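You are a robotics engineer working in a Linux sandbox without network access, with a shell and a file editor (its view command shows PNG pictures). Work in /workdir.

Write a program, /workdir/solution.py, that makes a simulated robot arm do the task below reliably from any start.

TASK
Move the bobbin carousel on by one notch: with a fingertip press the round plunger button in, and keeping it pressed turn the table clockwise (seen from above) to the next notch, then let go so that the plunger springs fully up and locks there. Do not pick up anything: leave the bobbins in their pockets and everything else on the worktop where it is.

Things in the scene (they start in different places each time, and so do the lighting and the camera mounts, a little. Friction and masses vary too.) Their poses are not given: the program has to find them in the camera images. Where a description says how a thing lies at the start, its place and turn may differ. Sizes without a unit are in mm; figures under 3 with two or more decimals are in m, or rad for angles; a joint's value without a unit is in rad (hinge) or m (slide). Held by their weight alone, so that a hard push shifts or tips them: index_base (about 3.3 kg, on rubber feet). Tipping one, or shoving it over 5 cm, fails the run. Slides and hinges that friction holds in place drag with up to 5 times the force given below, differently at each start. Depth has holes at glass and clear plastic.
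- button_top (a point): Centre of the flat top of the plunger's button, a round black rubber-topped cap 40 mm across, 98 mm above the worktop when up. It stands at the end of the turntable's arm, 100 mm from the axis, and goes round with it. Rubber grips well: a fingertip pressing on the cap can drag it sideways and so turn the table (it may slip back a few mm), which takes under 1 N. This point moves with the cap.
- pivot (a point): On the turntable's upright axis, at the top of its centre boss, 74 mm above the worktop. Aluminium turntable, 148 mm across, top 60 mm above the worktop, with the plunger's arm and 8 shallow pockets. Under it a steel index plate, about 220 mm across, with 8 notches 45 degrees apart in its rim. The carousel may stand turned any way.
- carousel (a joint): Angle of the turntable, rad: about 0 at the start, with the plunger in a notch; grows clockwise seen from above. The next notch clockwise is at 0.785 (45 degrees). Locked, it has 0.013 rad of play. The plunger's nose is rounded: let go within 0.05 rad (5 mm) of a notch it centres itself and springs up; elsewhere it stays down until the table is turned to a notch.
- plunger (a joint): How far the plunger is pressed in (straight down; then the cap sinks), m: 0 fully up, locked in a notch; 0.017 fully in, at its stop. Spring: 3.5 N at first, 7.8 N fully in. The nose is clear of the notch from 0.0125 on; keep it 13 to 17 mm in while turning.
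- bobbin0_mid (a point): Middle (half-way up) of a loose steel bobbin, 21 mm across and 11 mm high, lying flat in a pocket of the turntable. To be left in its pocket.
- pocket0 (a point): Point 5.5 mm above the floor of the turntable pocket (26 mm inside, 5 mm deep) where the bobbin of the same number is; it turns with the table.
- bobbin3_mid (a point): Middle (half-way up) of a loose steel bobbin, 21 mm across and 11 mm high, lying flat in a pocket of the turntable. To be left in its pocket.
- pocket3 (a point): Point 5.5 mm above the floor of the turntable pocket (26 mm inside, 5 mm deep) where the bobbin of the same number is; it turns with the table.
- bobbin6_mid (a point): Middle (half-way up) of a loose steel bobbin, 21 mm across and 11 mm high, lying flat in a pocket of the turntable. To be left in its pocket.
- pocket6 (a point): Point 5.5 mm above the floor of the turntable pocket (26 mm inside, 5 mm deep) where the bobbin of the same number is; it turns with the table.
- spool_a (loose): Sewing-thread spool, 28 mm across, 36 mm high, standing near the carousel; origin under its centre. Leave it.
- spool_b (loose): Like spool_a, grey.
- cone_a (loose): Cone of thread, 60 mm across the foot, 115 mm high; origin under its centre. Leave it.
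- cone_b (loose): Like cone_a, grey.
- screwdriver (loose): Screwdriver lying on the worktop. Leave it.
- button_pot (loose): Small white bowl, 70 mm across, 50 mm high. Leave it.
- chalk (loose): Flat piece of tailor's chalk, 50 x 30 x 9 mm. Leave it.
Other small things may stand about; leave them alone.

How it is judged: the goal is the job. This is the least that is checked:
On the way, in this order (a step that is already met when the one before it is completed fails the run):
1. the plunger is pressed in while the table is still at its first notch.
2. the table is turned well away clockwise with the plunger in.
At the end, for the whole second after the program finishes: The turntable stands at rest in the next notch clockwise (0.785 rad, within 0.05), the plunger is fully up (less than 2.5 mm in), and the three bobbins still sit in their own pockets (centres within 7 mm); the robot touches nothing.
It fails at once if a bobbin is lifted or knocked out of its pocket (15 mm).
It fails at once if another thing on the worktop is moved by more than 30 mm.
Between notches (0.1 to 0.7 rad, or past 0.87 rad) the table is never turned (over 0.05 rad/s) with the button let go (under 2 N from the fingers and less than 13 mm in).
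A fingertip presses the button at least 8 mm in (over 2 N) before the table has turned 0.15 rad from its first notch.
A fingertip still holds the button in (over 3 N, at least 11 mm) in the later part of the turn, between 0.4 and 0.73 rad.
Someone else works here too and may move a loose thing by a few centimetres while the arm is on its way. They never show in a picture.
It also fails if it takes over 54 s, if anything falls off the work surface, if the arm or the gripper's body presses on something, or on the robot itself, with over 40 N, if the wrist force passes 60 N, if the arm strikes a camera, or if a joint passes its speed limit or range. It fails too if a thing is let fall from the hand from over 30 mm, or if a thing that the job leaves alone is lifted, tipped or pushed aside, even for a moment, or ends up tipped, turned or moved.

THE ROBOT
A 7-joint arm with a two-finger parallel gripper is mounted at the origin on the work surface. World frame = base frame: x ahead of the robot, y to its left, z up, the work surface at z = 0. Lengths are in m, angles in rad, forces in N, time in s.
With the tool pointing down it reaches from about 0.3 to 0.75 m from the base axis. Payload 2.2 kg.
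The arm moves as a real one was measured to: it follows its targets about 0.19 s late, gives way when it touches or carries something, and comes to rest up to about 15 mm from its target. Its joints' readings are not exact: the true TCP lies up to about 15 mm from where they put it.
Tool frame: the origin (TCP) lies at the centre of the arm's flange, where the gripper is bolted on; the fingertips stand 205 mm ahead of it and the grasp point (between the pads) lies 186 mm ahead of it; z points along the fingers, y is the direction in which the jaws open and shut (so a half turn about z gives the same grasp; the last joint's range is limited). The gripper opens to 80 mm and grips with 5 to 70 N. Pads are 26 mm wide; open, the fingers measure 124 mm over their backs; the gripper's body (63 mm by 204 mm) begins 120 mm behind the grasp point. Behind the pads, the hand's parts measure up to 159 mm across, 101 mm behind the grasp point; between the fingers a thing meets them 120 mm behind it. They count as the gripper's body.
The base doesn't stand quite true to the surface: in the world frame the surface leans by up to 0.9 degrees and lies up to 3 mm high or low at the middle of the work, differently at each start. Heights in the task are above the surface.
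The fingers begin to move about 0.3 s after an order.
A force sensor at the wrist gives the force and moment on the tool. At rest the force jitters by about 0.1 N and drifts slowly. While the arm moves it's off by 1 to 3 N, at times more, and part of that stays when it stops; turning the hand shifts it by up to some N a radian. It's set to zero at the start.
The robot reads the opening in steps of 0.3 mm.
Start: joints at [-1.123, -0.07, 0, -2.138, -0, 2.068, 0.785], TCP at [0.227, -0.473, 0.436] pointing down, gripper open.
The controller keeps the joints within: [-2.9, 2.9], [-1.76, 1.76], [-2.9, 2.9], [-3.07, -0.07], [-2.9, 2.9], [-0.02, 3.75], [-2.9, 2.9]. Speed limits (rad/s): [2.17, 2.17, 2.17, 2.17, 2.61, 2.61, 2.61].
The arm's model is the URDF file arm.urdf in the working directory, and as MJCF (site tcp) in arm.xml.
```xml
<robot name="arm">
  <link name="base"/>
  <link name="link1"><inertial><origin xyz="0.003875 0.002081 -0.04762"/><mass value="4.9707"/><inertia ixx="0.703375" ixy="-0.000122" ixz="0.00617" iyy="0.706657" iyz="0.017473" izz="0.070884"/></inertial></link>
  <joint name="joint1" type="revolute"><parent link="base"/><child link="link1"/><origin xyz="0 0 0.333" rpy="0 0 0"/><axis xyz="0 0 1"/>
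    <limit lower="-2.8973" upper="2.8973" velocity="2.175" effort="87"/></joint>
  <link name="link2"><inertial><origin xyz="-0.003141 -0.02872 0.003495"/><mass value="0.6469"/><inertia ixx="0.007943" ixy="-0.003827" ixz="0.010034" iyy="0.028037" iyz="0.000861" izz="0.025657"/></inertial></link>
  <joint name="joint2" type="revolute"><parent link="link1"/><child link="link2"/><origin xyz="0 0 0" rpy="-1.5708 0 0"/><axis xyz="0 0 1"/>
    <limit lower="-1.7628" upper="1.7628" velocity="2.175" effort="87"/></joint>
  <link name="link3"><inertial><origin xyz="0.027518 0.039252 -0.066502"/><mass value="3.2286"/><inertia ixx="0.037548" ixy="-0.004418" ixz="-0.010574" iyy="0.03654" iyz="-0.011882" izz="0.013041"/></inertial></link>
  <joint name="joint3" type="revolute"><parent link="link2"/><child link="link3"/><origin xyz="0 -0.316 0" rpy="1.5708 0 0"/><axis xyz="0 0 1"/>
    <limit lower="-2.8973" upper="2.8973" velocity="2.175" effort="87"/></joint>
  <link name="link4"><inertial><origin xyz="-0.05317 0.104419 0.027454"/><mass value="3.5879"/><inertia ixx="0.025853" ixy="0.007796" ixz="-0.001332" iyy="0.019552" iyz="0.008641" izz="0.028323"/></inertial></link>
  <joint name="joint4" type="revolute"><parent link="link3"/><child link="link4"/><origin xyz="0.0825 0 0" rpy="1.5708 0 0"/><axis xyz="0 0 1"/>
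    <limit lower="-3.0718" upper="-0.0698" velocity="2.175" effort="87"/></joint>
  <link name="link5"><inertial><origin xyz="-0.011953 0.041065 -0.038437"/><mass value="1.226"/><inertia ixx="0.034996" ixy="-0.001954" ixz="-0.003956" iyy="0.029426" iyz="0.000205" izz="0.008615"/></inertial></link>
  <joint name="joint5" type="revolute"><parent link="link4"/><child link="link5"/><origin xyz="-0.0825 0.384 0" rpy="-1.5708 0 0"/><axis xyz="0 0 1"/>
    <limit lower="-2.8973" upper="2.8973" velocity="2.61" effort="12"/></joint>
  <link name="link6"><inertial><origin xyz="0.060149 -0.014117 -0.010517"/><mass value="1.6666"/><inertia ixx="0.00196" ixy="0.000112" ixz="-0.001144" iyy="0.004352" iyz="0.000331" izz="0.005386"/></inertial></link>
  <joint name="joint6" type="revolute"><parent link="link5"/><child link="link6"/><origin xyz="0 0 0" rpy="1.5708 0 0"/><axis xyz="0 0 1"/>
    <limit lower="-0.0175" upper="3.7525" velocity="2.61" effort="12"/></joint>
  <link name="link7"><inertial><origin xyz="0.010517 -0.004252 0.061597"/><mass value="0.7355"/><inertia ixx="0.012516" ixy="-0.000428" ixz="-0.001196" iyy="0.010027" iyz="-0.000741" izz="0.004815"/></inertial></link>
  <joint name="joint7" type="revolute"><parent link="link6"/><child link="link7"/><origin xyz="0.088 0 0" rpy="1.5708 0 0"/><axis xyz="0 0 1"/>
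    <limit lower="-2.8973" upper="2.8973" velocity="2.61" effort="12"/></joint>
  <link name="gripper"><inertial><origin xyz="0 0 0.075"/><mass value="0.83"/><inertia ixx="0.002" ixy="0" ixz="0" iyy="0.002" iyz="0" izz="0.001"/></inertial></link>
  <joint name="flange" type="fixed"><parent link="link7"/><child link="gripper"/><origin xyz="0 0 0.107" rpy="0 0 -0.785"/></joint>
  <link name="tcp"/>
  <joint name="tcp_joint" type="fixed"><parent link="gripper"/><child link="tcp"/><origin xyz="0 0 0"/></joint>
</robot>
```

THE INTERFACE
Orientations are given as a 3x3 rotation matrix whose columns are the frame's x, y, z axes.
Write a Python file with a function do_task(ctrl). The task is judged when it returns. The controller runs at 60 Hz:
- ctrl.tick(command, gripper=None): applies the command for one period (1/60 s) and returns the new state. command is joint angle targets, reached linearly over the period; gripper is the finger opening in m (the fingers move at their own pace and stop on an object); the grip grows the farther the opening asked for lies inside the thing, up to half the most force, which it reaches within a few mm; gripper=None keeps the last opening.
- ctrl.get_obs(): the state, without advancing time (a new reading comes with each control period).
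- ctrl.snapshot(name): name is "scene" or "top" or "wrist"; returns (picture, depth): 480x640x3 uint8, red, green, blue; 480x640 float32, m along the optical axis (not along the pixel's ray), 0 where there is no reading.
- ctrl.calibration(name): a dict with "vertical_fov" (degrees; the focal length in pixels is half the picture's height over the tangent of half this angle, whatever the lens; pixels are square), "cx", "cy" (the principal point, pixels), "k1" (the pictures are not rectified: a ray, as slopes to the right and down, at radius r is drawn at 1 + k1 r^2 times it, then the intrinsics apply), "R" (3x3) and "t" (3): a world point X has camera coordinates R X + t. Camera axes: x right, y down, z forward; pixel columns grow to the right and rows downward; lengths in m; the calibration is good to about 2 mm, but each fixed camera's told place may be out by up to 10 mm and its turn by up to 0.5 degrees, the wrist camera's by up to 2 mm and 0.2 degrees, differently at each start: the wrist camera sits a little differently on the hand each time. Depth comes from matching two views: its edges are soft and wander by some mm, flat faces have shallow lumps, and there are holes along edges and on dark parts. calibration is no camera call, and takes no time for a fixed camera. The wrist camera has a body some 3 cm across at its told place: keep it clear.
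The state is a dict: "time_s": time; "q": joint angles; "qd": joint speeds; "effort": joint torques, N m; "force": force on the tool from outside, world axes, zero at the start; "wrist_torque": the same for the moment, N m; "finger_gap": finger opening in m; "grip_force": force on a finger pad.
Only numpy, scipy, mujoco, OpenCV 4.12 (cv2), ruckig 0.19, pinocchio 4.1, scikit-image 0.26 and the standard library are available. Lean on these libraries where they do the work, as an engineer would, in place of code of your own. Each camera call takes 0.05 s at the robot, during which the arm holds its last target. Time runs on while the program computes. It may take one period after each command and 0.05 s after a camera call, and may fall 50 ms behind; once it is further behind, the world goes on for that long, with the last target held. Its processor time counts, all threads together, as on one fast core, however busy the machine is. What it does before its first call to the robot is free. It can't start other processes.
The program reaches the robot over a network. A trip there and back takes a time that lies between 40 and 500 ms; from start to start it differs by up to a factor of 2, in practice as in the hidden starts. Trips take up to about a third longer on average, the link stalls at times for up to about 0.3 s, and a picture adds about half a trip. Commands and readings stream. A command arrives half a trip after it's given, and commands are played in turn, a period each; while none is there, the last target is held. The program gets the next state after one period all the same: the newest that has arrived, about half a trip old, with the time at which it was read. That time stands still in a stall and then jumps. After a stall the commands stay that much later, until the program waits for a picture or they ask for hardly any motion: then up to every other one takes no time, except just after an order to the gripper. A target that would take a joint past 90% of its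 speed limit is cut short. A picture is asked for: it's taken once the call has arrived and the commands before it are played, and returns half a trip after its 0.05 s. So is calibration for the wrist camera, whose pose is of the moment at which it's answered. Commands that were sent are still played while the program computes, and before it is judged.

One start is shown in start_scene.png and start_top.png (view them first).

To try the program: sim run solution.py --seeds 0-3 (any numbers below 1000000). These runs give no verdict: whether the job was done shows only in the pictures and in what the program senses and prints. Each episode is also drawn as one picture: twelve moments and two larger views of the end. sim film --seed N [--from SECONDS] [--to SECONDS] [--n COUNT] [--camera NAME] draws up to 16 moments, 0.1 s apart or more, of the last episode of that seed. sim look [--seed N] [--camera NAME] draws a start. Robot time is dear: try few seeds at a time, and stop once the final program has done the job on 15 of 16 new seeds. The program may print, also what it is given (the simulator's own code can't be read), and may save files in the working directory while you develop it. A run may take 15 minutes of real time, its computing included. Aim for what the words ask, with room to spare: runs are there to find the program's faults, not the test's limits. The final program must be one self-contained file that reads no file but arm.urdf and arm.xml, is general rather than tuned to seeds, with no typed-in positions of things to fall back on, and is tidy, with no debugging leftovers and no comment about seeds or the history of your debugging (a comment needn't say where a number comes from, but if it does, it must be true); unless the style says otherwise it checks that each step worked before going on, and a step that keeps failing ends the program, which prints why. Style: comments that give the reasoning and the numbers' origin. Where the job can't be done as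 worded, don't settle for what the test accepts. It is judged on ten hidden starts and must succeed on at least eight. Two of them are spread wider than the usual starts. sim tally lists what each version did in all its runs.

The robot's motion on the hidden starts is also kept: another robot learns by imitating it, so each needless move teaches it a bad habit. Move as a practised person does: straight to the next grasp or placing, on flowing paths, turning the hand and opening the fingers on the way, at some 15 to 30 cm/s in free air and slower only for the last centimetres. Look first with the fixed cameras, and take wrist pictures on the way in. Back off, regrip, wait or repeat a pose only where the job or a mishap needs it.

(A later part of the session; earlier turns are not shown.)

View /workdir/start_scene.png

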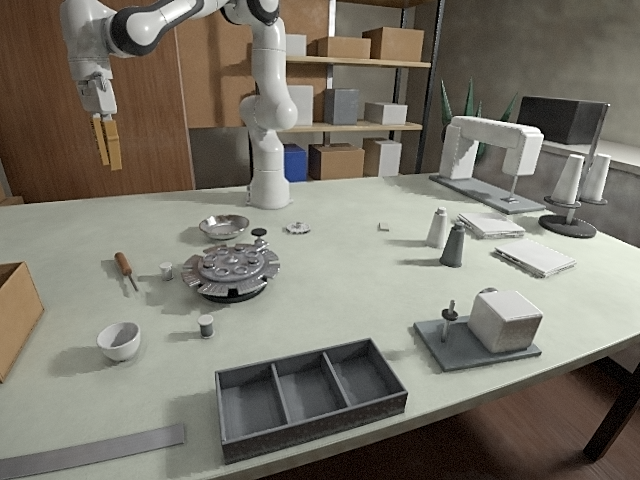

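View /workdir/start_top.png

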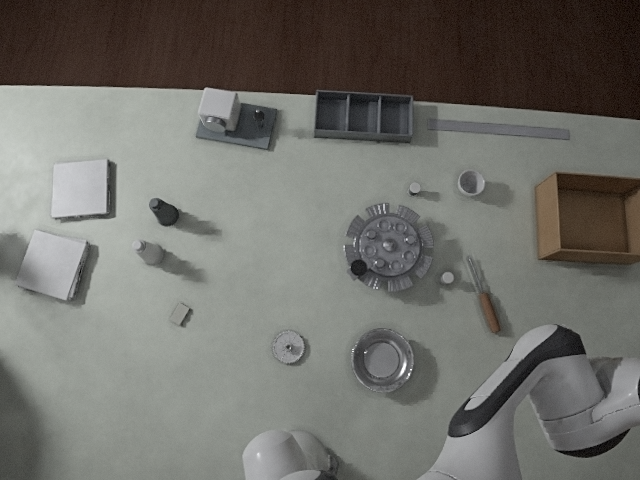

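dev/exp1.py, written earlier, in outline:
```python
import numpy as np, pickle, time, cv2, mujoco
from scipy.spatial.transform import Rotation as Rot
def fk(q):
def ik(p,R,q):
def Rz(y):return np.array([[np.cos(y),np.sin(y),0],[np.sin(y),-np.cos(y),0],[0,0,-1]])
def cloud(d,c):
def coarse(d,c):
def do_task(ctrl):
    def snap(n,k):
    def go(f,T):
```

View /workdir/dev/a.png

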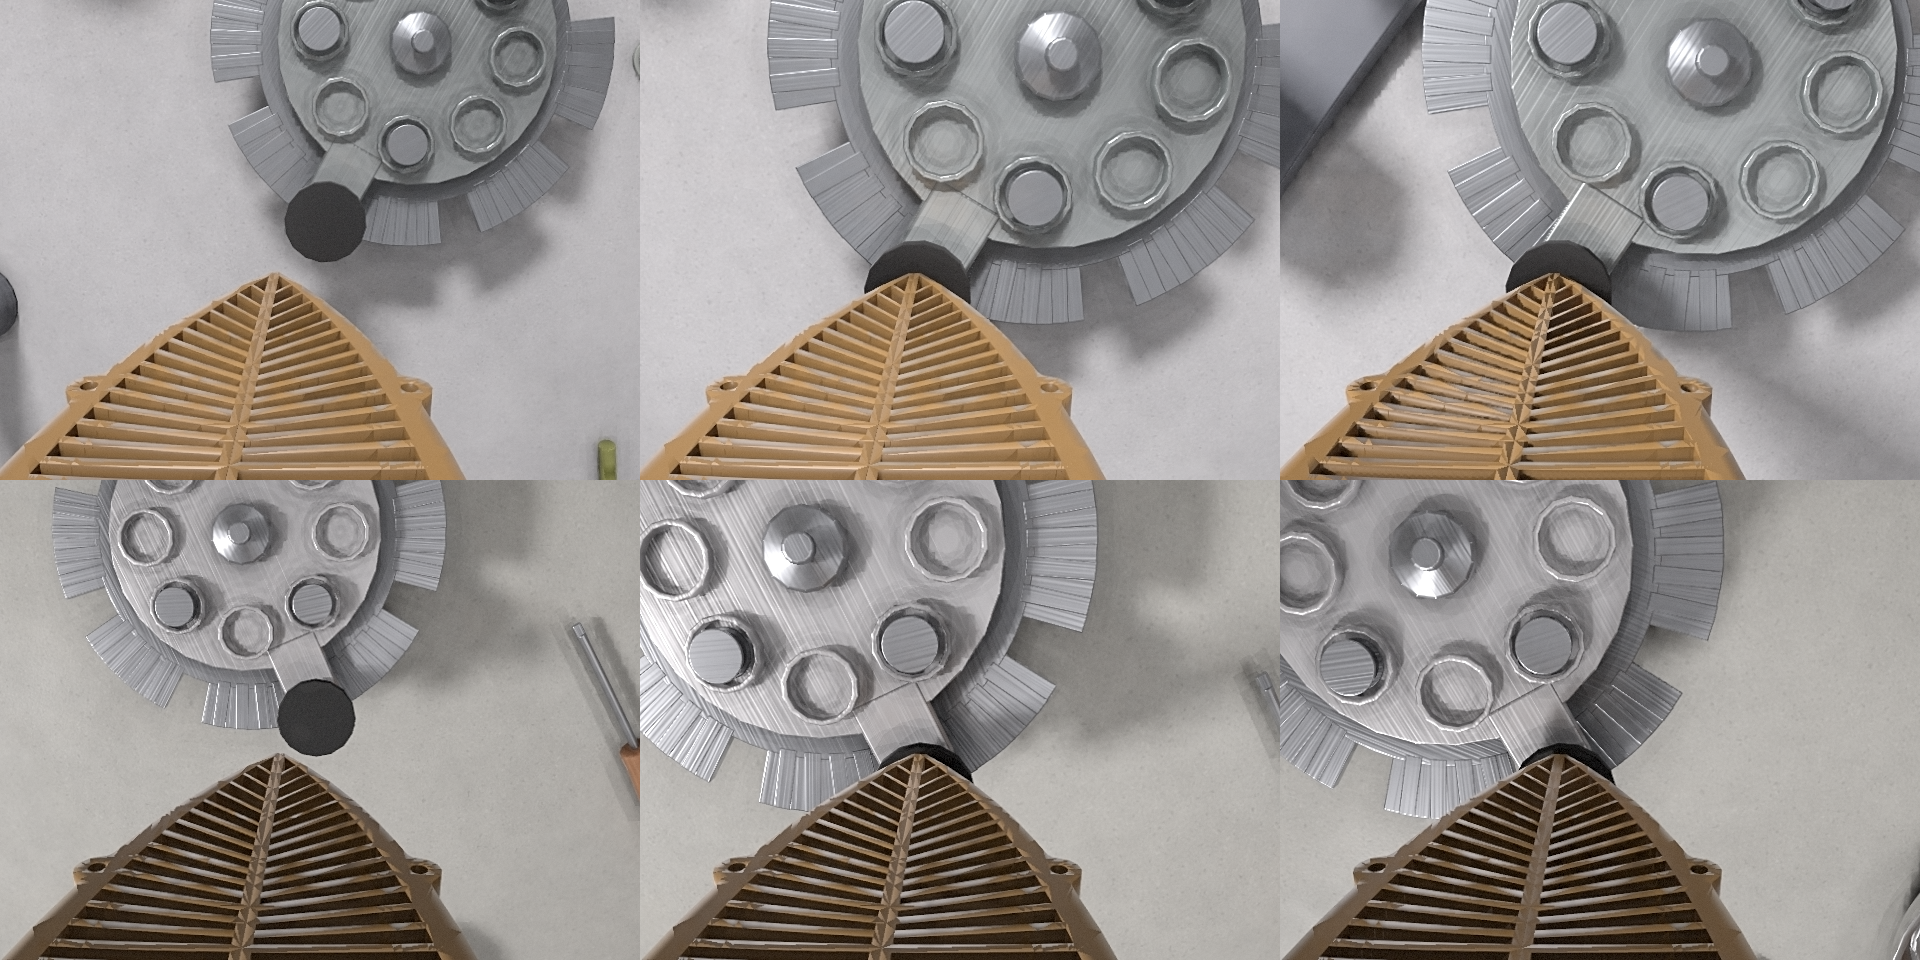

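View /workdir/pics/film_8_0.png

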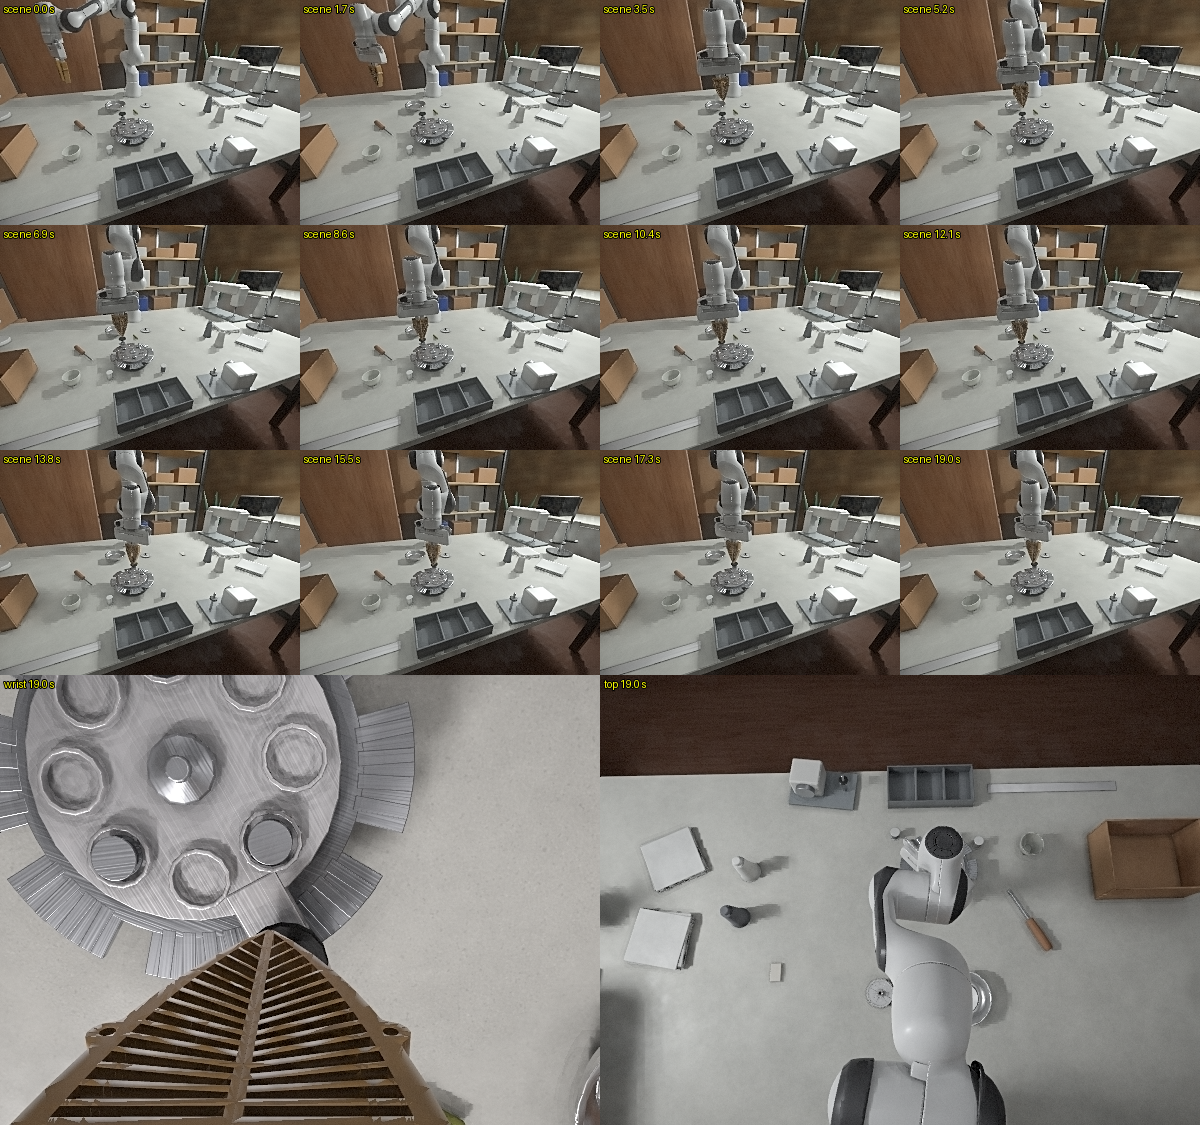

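```bash
cd /workdir; cat > dev/p2.py <<'E'
import sys;sys.path.insert(0,'dev')
from exp1 import *
import glob
np.set_printoptions(precision=4,suppress=True,linewidth=200)
def proj(X,c):
    P=X@c['R'].T+c['t'];x=P[...,:2]/P[...,2:];f=240/np.tan(np.radians(c['vertical_fov'])/2)
    return x*(1+c['k1']*(x*x).sum(-1,keepdims=True))*f+[c['cx'],c['cy']]
rows=[]
for f in sorted(glob.glob('dev/exp_*.pkl')):
    log,pics,c,b=pickle.load(open(f,'rb'));r=[]
    for k in ['hover','turned']:
        (im,d),cal,o1,o2=pics[k];P=cloud(d,cal)
        T=P[(d>0)&(abs(P[...,2])<.025)];A=np.c_[T[:,:2],np.ones(len(T))];kk=np.ones(len(T),bool)
        for th in (.006,.003,.002):
            w=np.linalg.lstsq(A[kk],T[kk,2],rcond=None)[0];kk=abs(A@w-T[:,2])<th
        h=P[...,2]-P[...,:2]@w[:2]-w[2];print(k,w,np.std((A@w-T[:,2])[kk]))
        hh,e=np.histogram(h[d>0],np.arange(.03,.11,.001));print([(int(round(a*1e3)),int(n)) for a,n in zip(e,hh) if n>500])
        v=cv2.applyColorMap(np.clip((h-.035)/.07*255,0,255).astype('u1'),cv2.COLORMAP_TURBO);v[d==0]=255
        r.append(v)
        if k=='hover':
            g=np.mgrid[-240:240,-320:320]*.0005;X=np.stack([c[0]-g[0],c[1]-g[1]],-1);X=np.concatenate([X,(X@w[:2]+w[2]+.05)[...,None]],-1)
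            uv=proj(X,cal).astype('f4');r.append(cv2.remap(im[...,::-1],uv[...,0],uv[...,1],1))
        p,R=fk(o2['q']);Q=(P[d>0]-p)@R;Q=Q[(Q[:,2]<-.0)&(Q[:,2]>-.012)&(abs(Q[:,1])<.02)&(k=='hover')]
        if len(Q):print('tip',np.percentile(Q,[2,50,98],axis=0))
    rows.append(np.hstack(r))
cv2.imwrite('dev/a.png',np.vstack(rows))
E
python3 dev/p2.py
cat > dev/p3.py <<'E'
import sys;sys.path.insert(0,'dev')
from exp1 import *
import glob
np.set_printoptions(precision=2,suppress=True,linewidth=200)
for f in sorted(glob.glob('dev/exp_*.pkl')):
    log,pics,c,b=pickle.load(open(f,'rb'))
    for i in range(20,len(log),24):
        o=log[i][0];qc=log[i-8][1];p,R=fk(o['q']);mujoco.mj_comPos(M,D)
        Jp=np.zeros((3,7));Jr=np.zeros((3,7));mujoco.mj_jac(M,D,Jp,Jr,p,M.nbody-1);te=Jp.T@o['force']
        mujoco.mj_jacSite(M,D,Jp,Jr,0);J=np.vstack([Jp,Jr])
        K=J.T@np.diag([750]*3+[15]*3)@J+np.diag([40,30,50,25,35,25,10.])
        B=J.T@np.diag([37]*3+[2]*3)@J+np.diag([4,6,5,5,3,2,1.])
        D.qvel[:]=0;mujoco.mj_forward(M,D)
        print('%5.2f'%o['time_s'],K@(qc-o['q'])-B@o['qd']+te,o['effort']-D.qfrc_bias+te,o['qd'])
E
python3 dev/p3.py
```

View /workdir/dev/a.png

```text
hover [ 0.0035 -0.013   0.006 ] 0.0007280076269891921
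[(48, 797), (49, 6125), (50, 13064), (51, 5962), (52, 750), (58, 975), (59, 7316), (60, 14938), (61, 7607), (62, 1922), (63, 1451), (64, 1931), (65, 1479), (66, 757), (67, 739), (68, 710), (69, 590), (70, 927), (71, 1262), (97, 1297), (98, 2549), (99, 726)]
tip [[ 0.0047 -0.0119 -0.0118]
 [ 0.0107 -0.0012 -0.0083]
 [ 0.0119  0.0121 -0.0015]]
turned [ 0.0059 -0.0133  0.0041] 0.0006664674739253311
[(48, 1048), (49, 10759), (50, 21692), (51, 7344), (52, 677), (58, 1811), (59, 16538), (60, 30366), (61, 10965), (62, 2597), (63, 2318), (64, 3643), (65, 3076), (66, 1479), (67, 1456), (68, 1344), (69, 1168), (70, 2169), (71, 2611), (72, 701), (80, 955), (81, 1579)]
hover [ 0.0066 -0.0075  0.004 ] 0.0007323716864327474
[(48, 709), (49, 5328), (50, 12865), (51, 6805), (52, 912), (58, 735), (59, 6649), (60, 15529), (61, 8656), (62, 2239), (63, 1476), (64, 1782), (65, 1534), (66, 706), (67, 683), (68, 608), (69, 579), (70, 764), (71, 1161), (72, 556), (97, 758), (98, 2279), (99, 1078)]
tip [[ 0.0043 -0.0126 -0.0118]
 [ 0.0103  0.0008 -0.0083]
 [ 0.0115  0.0135 -0.0012]]
turned [ 0.011  -0.0042  0.0024] 0.0006635923953296147
[(48, 604), (49, 6729), (50, 18262), (51, 8012), (52, 756), (58, 1083), (59, 12846), (60, 30973), (61, 14668), (62, 2910), (63, 2136), (64, 3122), (65, 3203), (66, 1598), (67, 1429), (68, 1392), (69, 1106), (70, 1612), (71, 2658), (72, 887)]
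 0.53 [ 0.96 -0.39  0.98 -0.32  0.07 -0.09 -0.06] [ 0.48 -0.16  0.49 -0.01  0.03 -0.02  0.04] [-0. -0.  0. -0. -0.  0. -0.]
 0.92 [10.78 -4.54 10.8  -3.73  0.8  -0.78 -0.46] [ 1.77 -2.32  1.56 -0.54  0.04  0.21 -0.05] [ 0.07 -0.06  0.08 -0.12  0.   -0.   -0.  ]
 1.32 [22.77 -6.18 22.93 -4.91  3.09 -0.69 -0.47] [ 2.11 -2.89  1.86  0.58  0.88  1.11  0.3 ] [ 0.26 -0.35  0.26 -0.41  0.08  0.04  0.02]
 1.73 [26.09 -1.3  26.3  -2.23  3.45 -0.35 -0.43] [ 1.12 -0.64  0.92 -0.61  0.67  0.55  0.29] [ 0.5  -0.27  0.47 -0.31  0.23  0.08  0.16]
 2.12 [22.1   4.61 23.6   7.17  2.15  1.73 -0.18] [1.65 1.86 1.48 1.29 1.4  0.42 0.31] [0.44 0.12 0.57 0.07 0.05 0.17 0.29]
 2.52 [16.12  4.71 16.46 10.88 -2.13  3.25  0.03] [ 0.98  0.75  0.54  2.66 -0.42  1.14  0.31] [ 0.22  0.65  0.41  0.55 -0.43  0.04  0.4 ]
 2.92 [ 8.02  1.74  6.86  5.24 -1.41  0.94  0.13] [ 0.51  0.34  0.58  0.98 -0.5  -0.44  0.29] [ 0.26  0.57  0.05  0.46 -0.4   0.    0.23]
 3.32 [ 1.65 -0.48  1.7   2.65 -0.46 -0.02  0.26] [ 0.83  0.19  1.03  1.39 -0.42 -0.43  0.3 ] [ 0.05  0.13  0.    0.13 -0.07 -0.04  0.02]
 3.73 [ 1.77  0.07  1.73  2.35 -0.45 -0.03  0.25] [ 1.21  0.74  1.24  1.63 -0.47 -0.3   0.29] [ 0. -0.  0.  0. -0. -0. -0.]
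 4.52 [ 1.14  1.47  0.7   1.45 -0.66 -0.06  0.26] [ 1.15  0.94  1.11  1.52 -0.48 -0.29  0.3 ] [ 0.   -0.    0.    0.   -0.01 -0.   -0.  ]
 4.91 [-2.48  6.75 -5.2  -1.29 -1.36  1.03  0.3 ] [ 0.27  1.74 -0.83  1.25 -0.5   1.02  0.31] [-0.    0.15 -0.05  0.01 -0.14  0.    0.03]
 5.32 [ 2.14 -0.27  0.69  2.31 -0.56  1.34  0.26] [ 1.73 -0.39  0.58  1.85 -0.49  1.04  0.31] [ 0.01  0.13 -0.03  0.03 -0.06  0.05  0.01]
 5.72 [ 1.43  0.13  0.16  1.87 -0.49  1.13  0.26] [ 1.08  0.57 -0.07  1.24 -0.49  0.88  0.32] [ 0.01 -0.    0.    0.01 -0.    0.    0.  ]
 6.48 [ 1.46  1.31 -0.25  1.02 -0.62  1.17  0.27] [ 1.1   0.9  -0.2   1.11 -0.54  1.    0.32] [ 0.    0.   -0.01 -0.   -0.01 -0.    0.01]
 6.88 [ 1.68  1.59 -0.08  0.58 -0.59  1.33  0.27] [ 1.24  0.82  0.01  1.02 -0.51  1.23  0.31] [ 0.01  0.03 -0.01 -0.   -0.02  0.02  0.01]
 7.28 [ 1.36  1.64 -0.47  0.03 -0.7   1.12  0.27] [ 0.87  0.79 -0.39  0.65 -0.63  1.07  0.31] [ 0.01  0.03 -0.01  0.   -0.02  0.02  0.01]
 7.67 [ 1.32  1.63 -0.5  -0.21 -0.71  1.13  0.28] [ 0.85  0.69 -0.38  0.54 -0.64  1.12  0.32] [ 0.01  0.03 -0.01  0.   -0.02  0.02  0.01]
 8.06 [ 1.64  1.66 -0.26 -0.54 -0.62  1.03  0.27] [ 1.2   0.27  0.03  0.63 -0.54  1.12  0.31] [ 0.   -0.   -0.    0.   -0.01  0.    0.01]
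 8.48 [ 1.49  2.74 -0.6  -1.46 -0.62  1.    0.27] [ 1.19  0.81 -0.02  0.13 -0.54  1.18  0.32] [ 0.01  0.02 -0.01 -0.   -0.02  0.02  0.01]
 8.88 [ 1.34  2.87 -0.82 -1.72 -0.65  0.84  0.27] [ 1.1   0.68 -0.11  0.06 -0.56  1.07  0.31] [ 0.01  0.02 -0.01 -0.01 -0.02  0.02  0.01]
 9.28 [ 1.46  3.18 -0.79 -1.84 -0.62  0.89  0.27] [ 1.28  0.67  0.09  0.15 -0.53  1.17  0.31] [ 0.01  0.02 -0.01 -0.01 -0.02  0.02  0.01]
 9.68 [ 1.12  3.23 -1.17 -1.79 -0.7   0.9   0.27] [ 1.06  0.46 -0.09  0.39 -0.6   1.24  0.31] [ 0.01  0.02 -0.01 -0.   -0.02  0.02  0.01]
10.07 [ 0.92  4.17 -1.65 -2.6  -0.7   0.67  0.26] [ 1.12  0.65 -0.09  0.16 -0.6   1.15  0.3 ] [ 0.01  0.   -0.01  0.   -0.01  0.01  0.02]
10.46 [ 0.47  4.03 -1.92 -2.49 -0.66  0.59  0.23] [ 1.04  0.38 -0.12  0.42 -0.63  1.22  0.29] [ 0.01 -0.   -0.    0.   -0.01  0.01  0.01]
10.88 [ 0.43  4.05 -1.97 -2.48 -0.66  0.61  0.22] [ 1.1   0.38 -0.08  0.44 -0.63  1.25  0.29] [-0. -0.  0.  0.  0. -0.  0.]
11.71 [ 0.56  4.08 -1.92 -2.46 -0.64  0.61  0.28] [ 1.12  0.44 -0.09  0.4  -0.62  1.23  0.29] [-0. -0. -0. -0.  0. -0.  0.]
12.09 [ 1.71  3.46 -1.61 -0.23 -0.36  0.89  0.97] [ 1.15 -0.16 -0.22  1.76 -0.66  1.28  0.34] [ 0.03 -0.   -0.02  0.    0.    0.03  0.16]
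12.50 [ 2.96  3.83 -0.92  1.39  0.34  0.76  1.57] [ 1.45  0.26  0.21  1.84 -0.2   0.78  0.37] [ 0.15  0.06 -0.09  0.11  0.   -0.    0.45]
12.90 [ 1.56  3.71 -2.33  3.18  0.74  0.56  1.68] [ 0.87 -0.03 -0.23  2.78  0.14  0.51  0.32] [ 0.19  0.12 -0.13  0.2   0.    0.    0.59]
13.30 [ 0.88  4.03 -2.41  2.08  1.34 -0.02  1.25] [ 1.34 -0.1   0.35  2.29  0.92  0.14  0.28] [ 0.15  0.12 -0.11  0.23 -0.   -0.07  0.5 ]
13.71 [ 0.35  4.9  -2.41 -0.49  1.02 -0.76  0.55] [ 1.07  0.4  -0.07  1.38  0.91 -0.31  0.25] [ 0.07  0.07 -0.06  0.13  0.02 -0.05  0.23]
14.11 [ 0.38  4.66 -1.99 -1.14  0.81 -0.82  0.2 ] [ 1.02  0.02 -0.09  1.76  0.85 -0.21  0.25] [ 0.01  0.01 -0.01  0.02  0.   -0.01  0.03]
14.51 [ 0.59  4.89 -1.83 -1.27  0.87 -0.84  0.21] [ 1.24  0.24  0.05  1.69  0.91 -0.21  0.26] [ 0.  0.  0.  0. -0.  0.  0.]
15.28 [ 0.59  4.93 -1.85 -1.34  0.87 -0.88  0.2 ] [ 1.24  0.26  0.03  1.65  0.91 -0.25  0.26] [ 0. -0.  0.  0.  0. -0.  0.]
15.70 [ 0.47  3.97 -1.67 -0.73  0.88 -0.85  0.19] [ 1.07  0.28 -0.11  1.61  0.88 -0.29  0.25] [-0. -0. -0.  0.  0. -0. -0.]
16.10 [ 0.37 -1.6   0.06  2.85  1.08 -0.52  0.05] [ 0.98  0.08  0.2   1.62  0.92 -0.43  0.13] [-0.   -0.   -0.    0.02  0.02 -0.02 -0.  ]
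16.51 [-0.61 -5.43  0.58  4.09  0.84 -0.2  -0.19] [-0.23 -0.97 -0.01  1.07  0.75 -0.51 -0.13] [ 0.    0.   -0.    0.03  0.   -0.1  -0.  ]
16.89 [ 0.57 -4.93  1.75  3.51  0.93  0.14 -0.31] [ 0.36 -2.    1.13  1.7   0.91 -0.19 -0.26] [ 0.   -0.04  0.    0.02  0.02 -0.05  0.  ]
 0.57 [ 0.58  0.01  0.59 -0.26  0.   -0.02 -0.07] [-0.09  0.18 -0.1  -0.13 -0.02 -0.    0.05] [-0. -0.  0. -0.  0. -0. -0.]
 0.99 [ 7.28 -1.32  7.21 -1.72  0.37 -0.16 -0.82] [ 1.25 -0.82  1.04 -0.4  -0.02  0.16 -0.35] [ 0.05  0.    0.06 -0.03  0.    0.   -0.01]
 1.39 [14.11 -2.03 14.09 -3.15  1.38 -0.   -1.27] [ 1.52 -1.35  1.32 -0.84  0.49  0.57 -0.35] [ 0.16 -0.09  0.15 -0.14  0.    0.02 -0.11]
 1.78 [17.65 -0.15 17.77 -3.13  1.73 -0.08 -1.59] [ 0.39 -0.73  0.24 -1.29  0.63  0.16 -0.36] [ 0.26 -0.06  0.24 -0.13  0.03  0.09 -0.16]
 2.17 [18.26  3.35 18.55 -0.47  1.45  0.99 -1.68] [ 0.29  1.17  0.18 -0.78  0.78  0.52 -0.34] [ 0.27  0.01  0.26 -0.03  0.01  0.07 -0.16]
 2.58 [10.77  2.7  10.9   3.57 -0.05  1.58 -1.12] [-0.07  0.75 -0.15  1.24 -0.1   0.61 -0.33] [ 0.19  0.19  0.19  0.13 -0.    0.05 -0.13]
 2.98 [ 4.23  1.11  4.2   3.05 -0.9   1.47 -0.64] [-0.41  0.22 -0.41  1.31 -0.82  0.81 -0.31] [ 0.1   0.17  0.09  0.15 -0.06  0.   -0.06]
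 3.39 [ 0.52  0.22  0.47  1.86 -0.74  0.82 -0.37] [-0.06  0.37 -0.03  0.96 -0.75  0.49 -0.31] [ 0.01  0.04  0.01  0.04 -0.01 -0.   -0.02]
 3.77 [ 0.63  0.54  0.58  1.51 -0.72  0.66 -0.37] [ 0.17  0.72  0.18  0.78 -0.73  0.38 -0.31] [-0. -0. -0.  0. -0.  0. -0.]
 4.61 [ 0.29  2.26  0.19  0.27 -0.84  0.68 -0.35] [ 0.18  0.86  0.19  0.67 -0.72  0.39 -0.3 ] [ 0.  0.  0. -0. -0.  0. -0.]
 5.02 [-2.75  8.51 -3.48 -5.08 -1.32  0.78  0.03] [-1.32  1.63 -1.65 -0.72 -0.81  0.82  0.04] [ 0.    0.21 -0.   -0.   -0.09  0.19 -0.  ]
 5.41 [-0.71  0.74 -1.01 -0.72 -0.7   0.5   0.16] [-0.52  0.03 -0.65 -0.47 -0.63  0.44  0.21] [-0.    0.13 -0.02  0.   -0.05  0.1   0.  ]
 5.82 [-0.77 -0.35 -1.02  0.61 -0.73  0.81  0.16] [-0.77 -0.05 -0.91  0.22 -0.72  0.7   0.22] [ 0.  0. -0.  0.  0.  0. -0.]
 6.58 [-0.83  1.19 -1.23 -0.64 -0.8   0.68  0.2 ] [-0.84  0.56 -1.06 -0.32 -0.75  0.63  0.25] [ 0.   -0.   -0.   -0.   -0.01  0.    0.  ]
 6.97 [-0.72  1.94 -1.29 -1.39 -0.76  0.58  0.27] [-0.72  0.73 -1.09 -0.55 -0.71  0.63  0.31] [ 0.    0.03 -0.   -0.01 -0.01  0.03  0.01]
 7.38 [-0.61  1.84 -1.32 -1.21 -0.76  0.69  0.27] [-0.62  0.72 -1.09 -0.44 -0.7   0.74  0.32] [-0.    0.03 -0.   -0.01 -0.02  0.03  0.01]
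 7.77 [-0.27  2.07 -1.1  -1.45 -0.71  0.6   0.27] [-0.34  0.86 -0.92 -0.61 -0.64  0.66  0.31] [-0.    0.03 -0.   -0.01 -0.02  0.03  0.01]
 8.16 [ 0.03  2.72 -0.98 -1.98 -0.78  0.54  0.28] [-0.03  0.72 -0.7  -0.52 -0.71  0.72  0.32] [ 0.    0.    0.   -0.01 -0.    0.02  0.01]
 8.57 [-0.    3.07 -1.21 -2.19 -0.8   0.46  0.28] [-0.03  0.77 -0.9  -0.56 -0.73  0.7   0.31] [-0.    0.02 -0.   -0.01 -0.02  0.03  0.01]
 8.97 [-0.34  3.09 -1.76 -2.22 -0.87  0.43  0.28] [-0.33  0.48 -1.38 -0.35 -0.8   0.71  0.32] [-0.    0.02  0.   -0.01 -0.02  0.03  0.01]
 9.38 [ 0.06  3.52 -1.54 -2.53 -0.79  0.39  0.28] [ 0.06  0.59 -1.13 -0.43 -0.71  0.73  0.32] [ 0.    0.02 -0.   -0.01 -0.02  0.03  0.01]
 9.77 [ 0.12  4.02 -1.71 -2.98 -0.84  0.27  0.29] [ 0.05  0.66 -1.3  -0.55 -0.75  0.66  0.33] [ 0.    0.02 -0.   -0.01 -0.02  0.03  0.01]
10.18 [ 0.55  4.8  -1.47 -3.59 -0.77  0.16  0.3 ] [ 0.32  0.56 -1.14 -0.45 -0.7   0.71  0.35] [-0.    0.   -0.   -0.   -0.02  0.02  0.01]
10.57 [ 0.57  4.72 -1.39 -3.66 -0.71  0.04  0.3 ] [ 0.22  0.55 -1.24 -0.47 -0.71  0.7   0.37] [ 0.  0. -0. -0. -0.  0.  0.]
10.97 [ 0.61  4.68 -1.35 -3.66 -0.68  0.04  0.31] [ 0.29  0.49 -1.17 -0.44 -0.69  0.71  0.36] [ 0.  0.  0.  0. -0.  0.  0.]
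11.72 [ 0.74  4.53 -1.29 -3.71 -0.61  0.05  0.46] [ 0.24  0.35 -1.23 -0.35 -0.7   0.75  0.37] [ 0.   -0.   -0.    0.   -0.    0.    0.01]
12.13 [ 2.41  3.09 -0.04 -4.73 -0.26 -0.08  1.13] [ 0.28 -1.12 -1.26 -0.45 -0.68  0.77  0.44] [ 0.03 -0.   -0.02 -0.   -0.01  0.    0.22]
12.54 [ 5.39  2.69  2.66 -5.29  0.45 -0.16  1.6 ] [ 0.99 -1.6  -0.58 -0.4  -0.14  0.78  0.49] [ 0.1  -0.07 -0.03 -0.08  0.    0.01  0.54]
12.94 [ 4.68  2.86  1.9  -4.31  0.94  0.09  1.75] [ 0.08 -1.37 -1.47 -0.23  0.32  0.84  0.45] [ 0.13 -0.05 -0.03 -0.06  0.   -0.    0.67]
13.32 [ 3.46  2.59  0.93 -3.05  1.16  0.19  1.41] [-0.09 -1.59 -1.56  0.11  0.69  0.76  0.39] [ 0.12 -0.02 -0.02 -0.02  0.   -0.    0.57]
13.74 [ 1.56  2.69 -0.41 -2.67  1.05  0.14  0.52] [ 0.2  -1.45 -1.23  0.26  0.95  0.71  0.34] [ 0.05 -0.   -0.01  0.    0.01  0.    0.24]
14.14 [ 1.16  2.71 -0.67 -2.4   0.98  0.31  0.3 ] [ 0.53 -1.4  -0.96  0.51  0.96  0.88  0.36] [ 0.   -0.   -0.   -0.    0.    0.    0.01]
14.53 [ 1.09  2.58 -0.74 -2.27  0.96  0.35  0.31] [ 0.46 -1.54 -1.01  0.66  0.94  0.92  0.37] [ 0. -0.  0.  0.  0.  0.  0.]
15.35 [ 1.04  2.58 -0.78 -2.32  0.94  0.31  0.31] [ 0.41 -1.53 -1.08  0.61  0.93  0.88  0.37] [ 0.  0.  0.  0. -0. -0. -0.]
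15.73 [ 1.13  1.08 -0.46 -1.19  1.08  0.35  0.25] [ 0.49 -1.61 -0.9   0.73  0.97  0.84  0.33] [ 0.   -0.   -0.   -0.    0.01 -0.   -0.  ]
16.15 [ 0.94 -3.26  0.09  2.04  1.23  0.1  -0.05] [ 0.37 -1.4  -0.6   0.52  0.98  0.08  0.05] [-0.   -0.01 -0.   -0.    0.04  0.   -0.  ]
16.55 [ 1.08 -4.22  0.67  3.6   1.09 -0.06 -0.38] [ 0.59 -1.01  0.09  0.88  0.94 -0.47 -0.31] [ 0.01 -0.02  0.    0.03  0.04 -0.    0.  ]
16.95 [ 0.8  -3.09  0.37  2.45  0.87 -0.25 -0.36] [ 0.28 -1.29 -0.13  1.01  0.85 -0.55 -0.31] [ 0.   -0.03 -0.    0.01  0.01 -0.03 -0.01]
```

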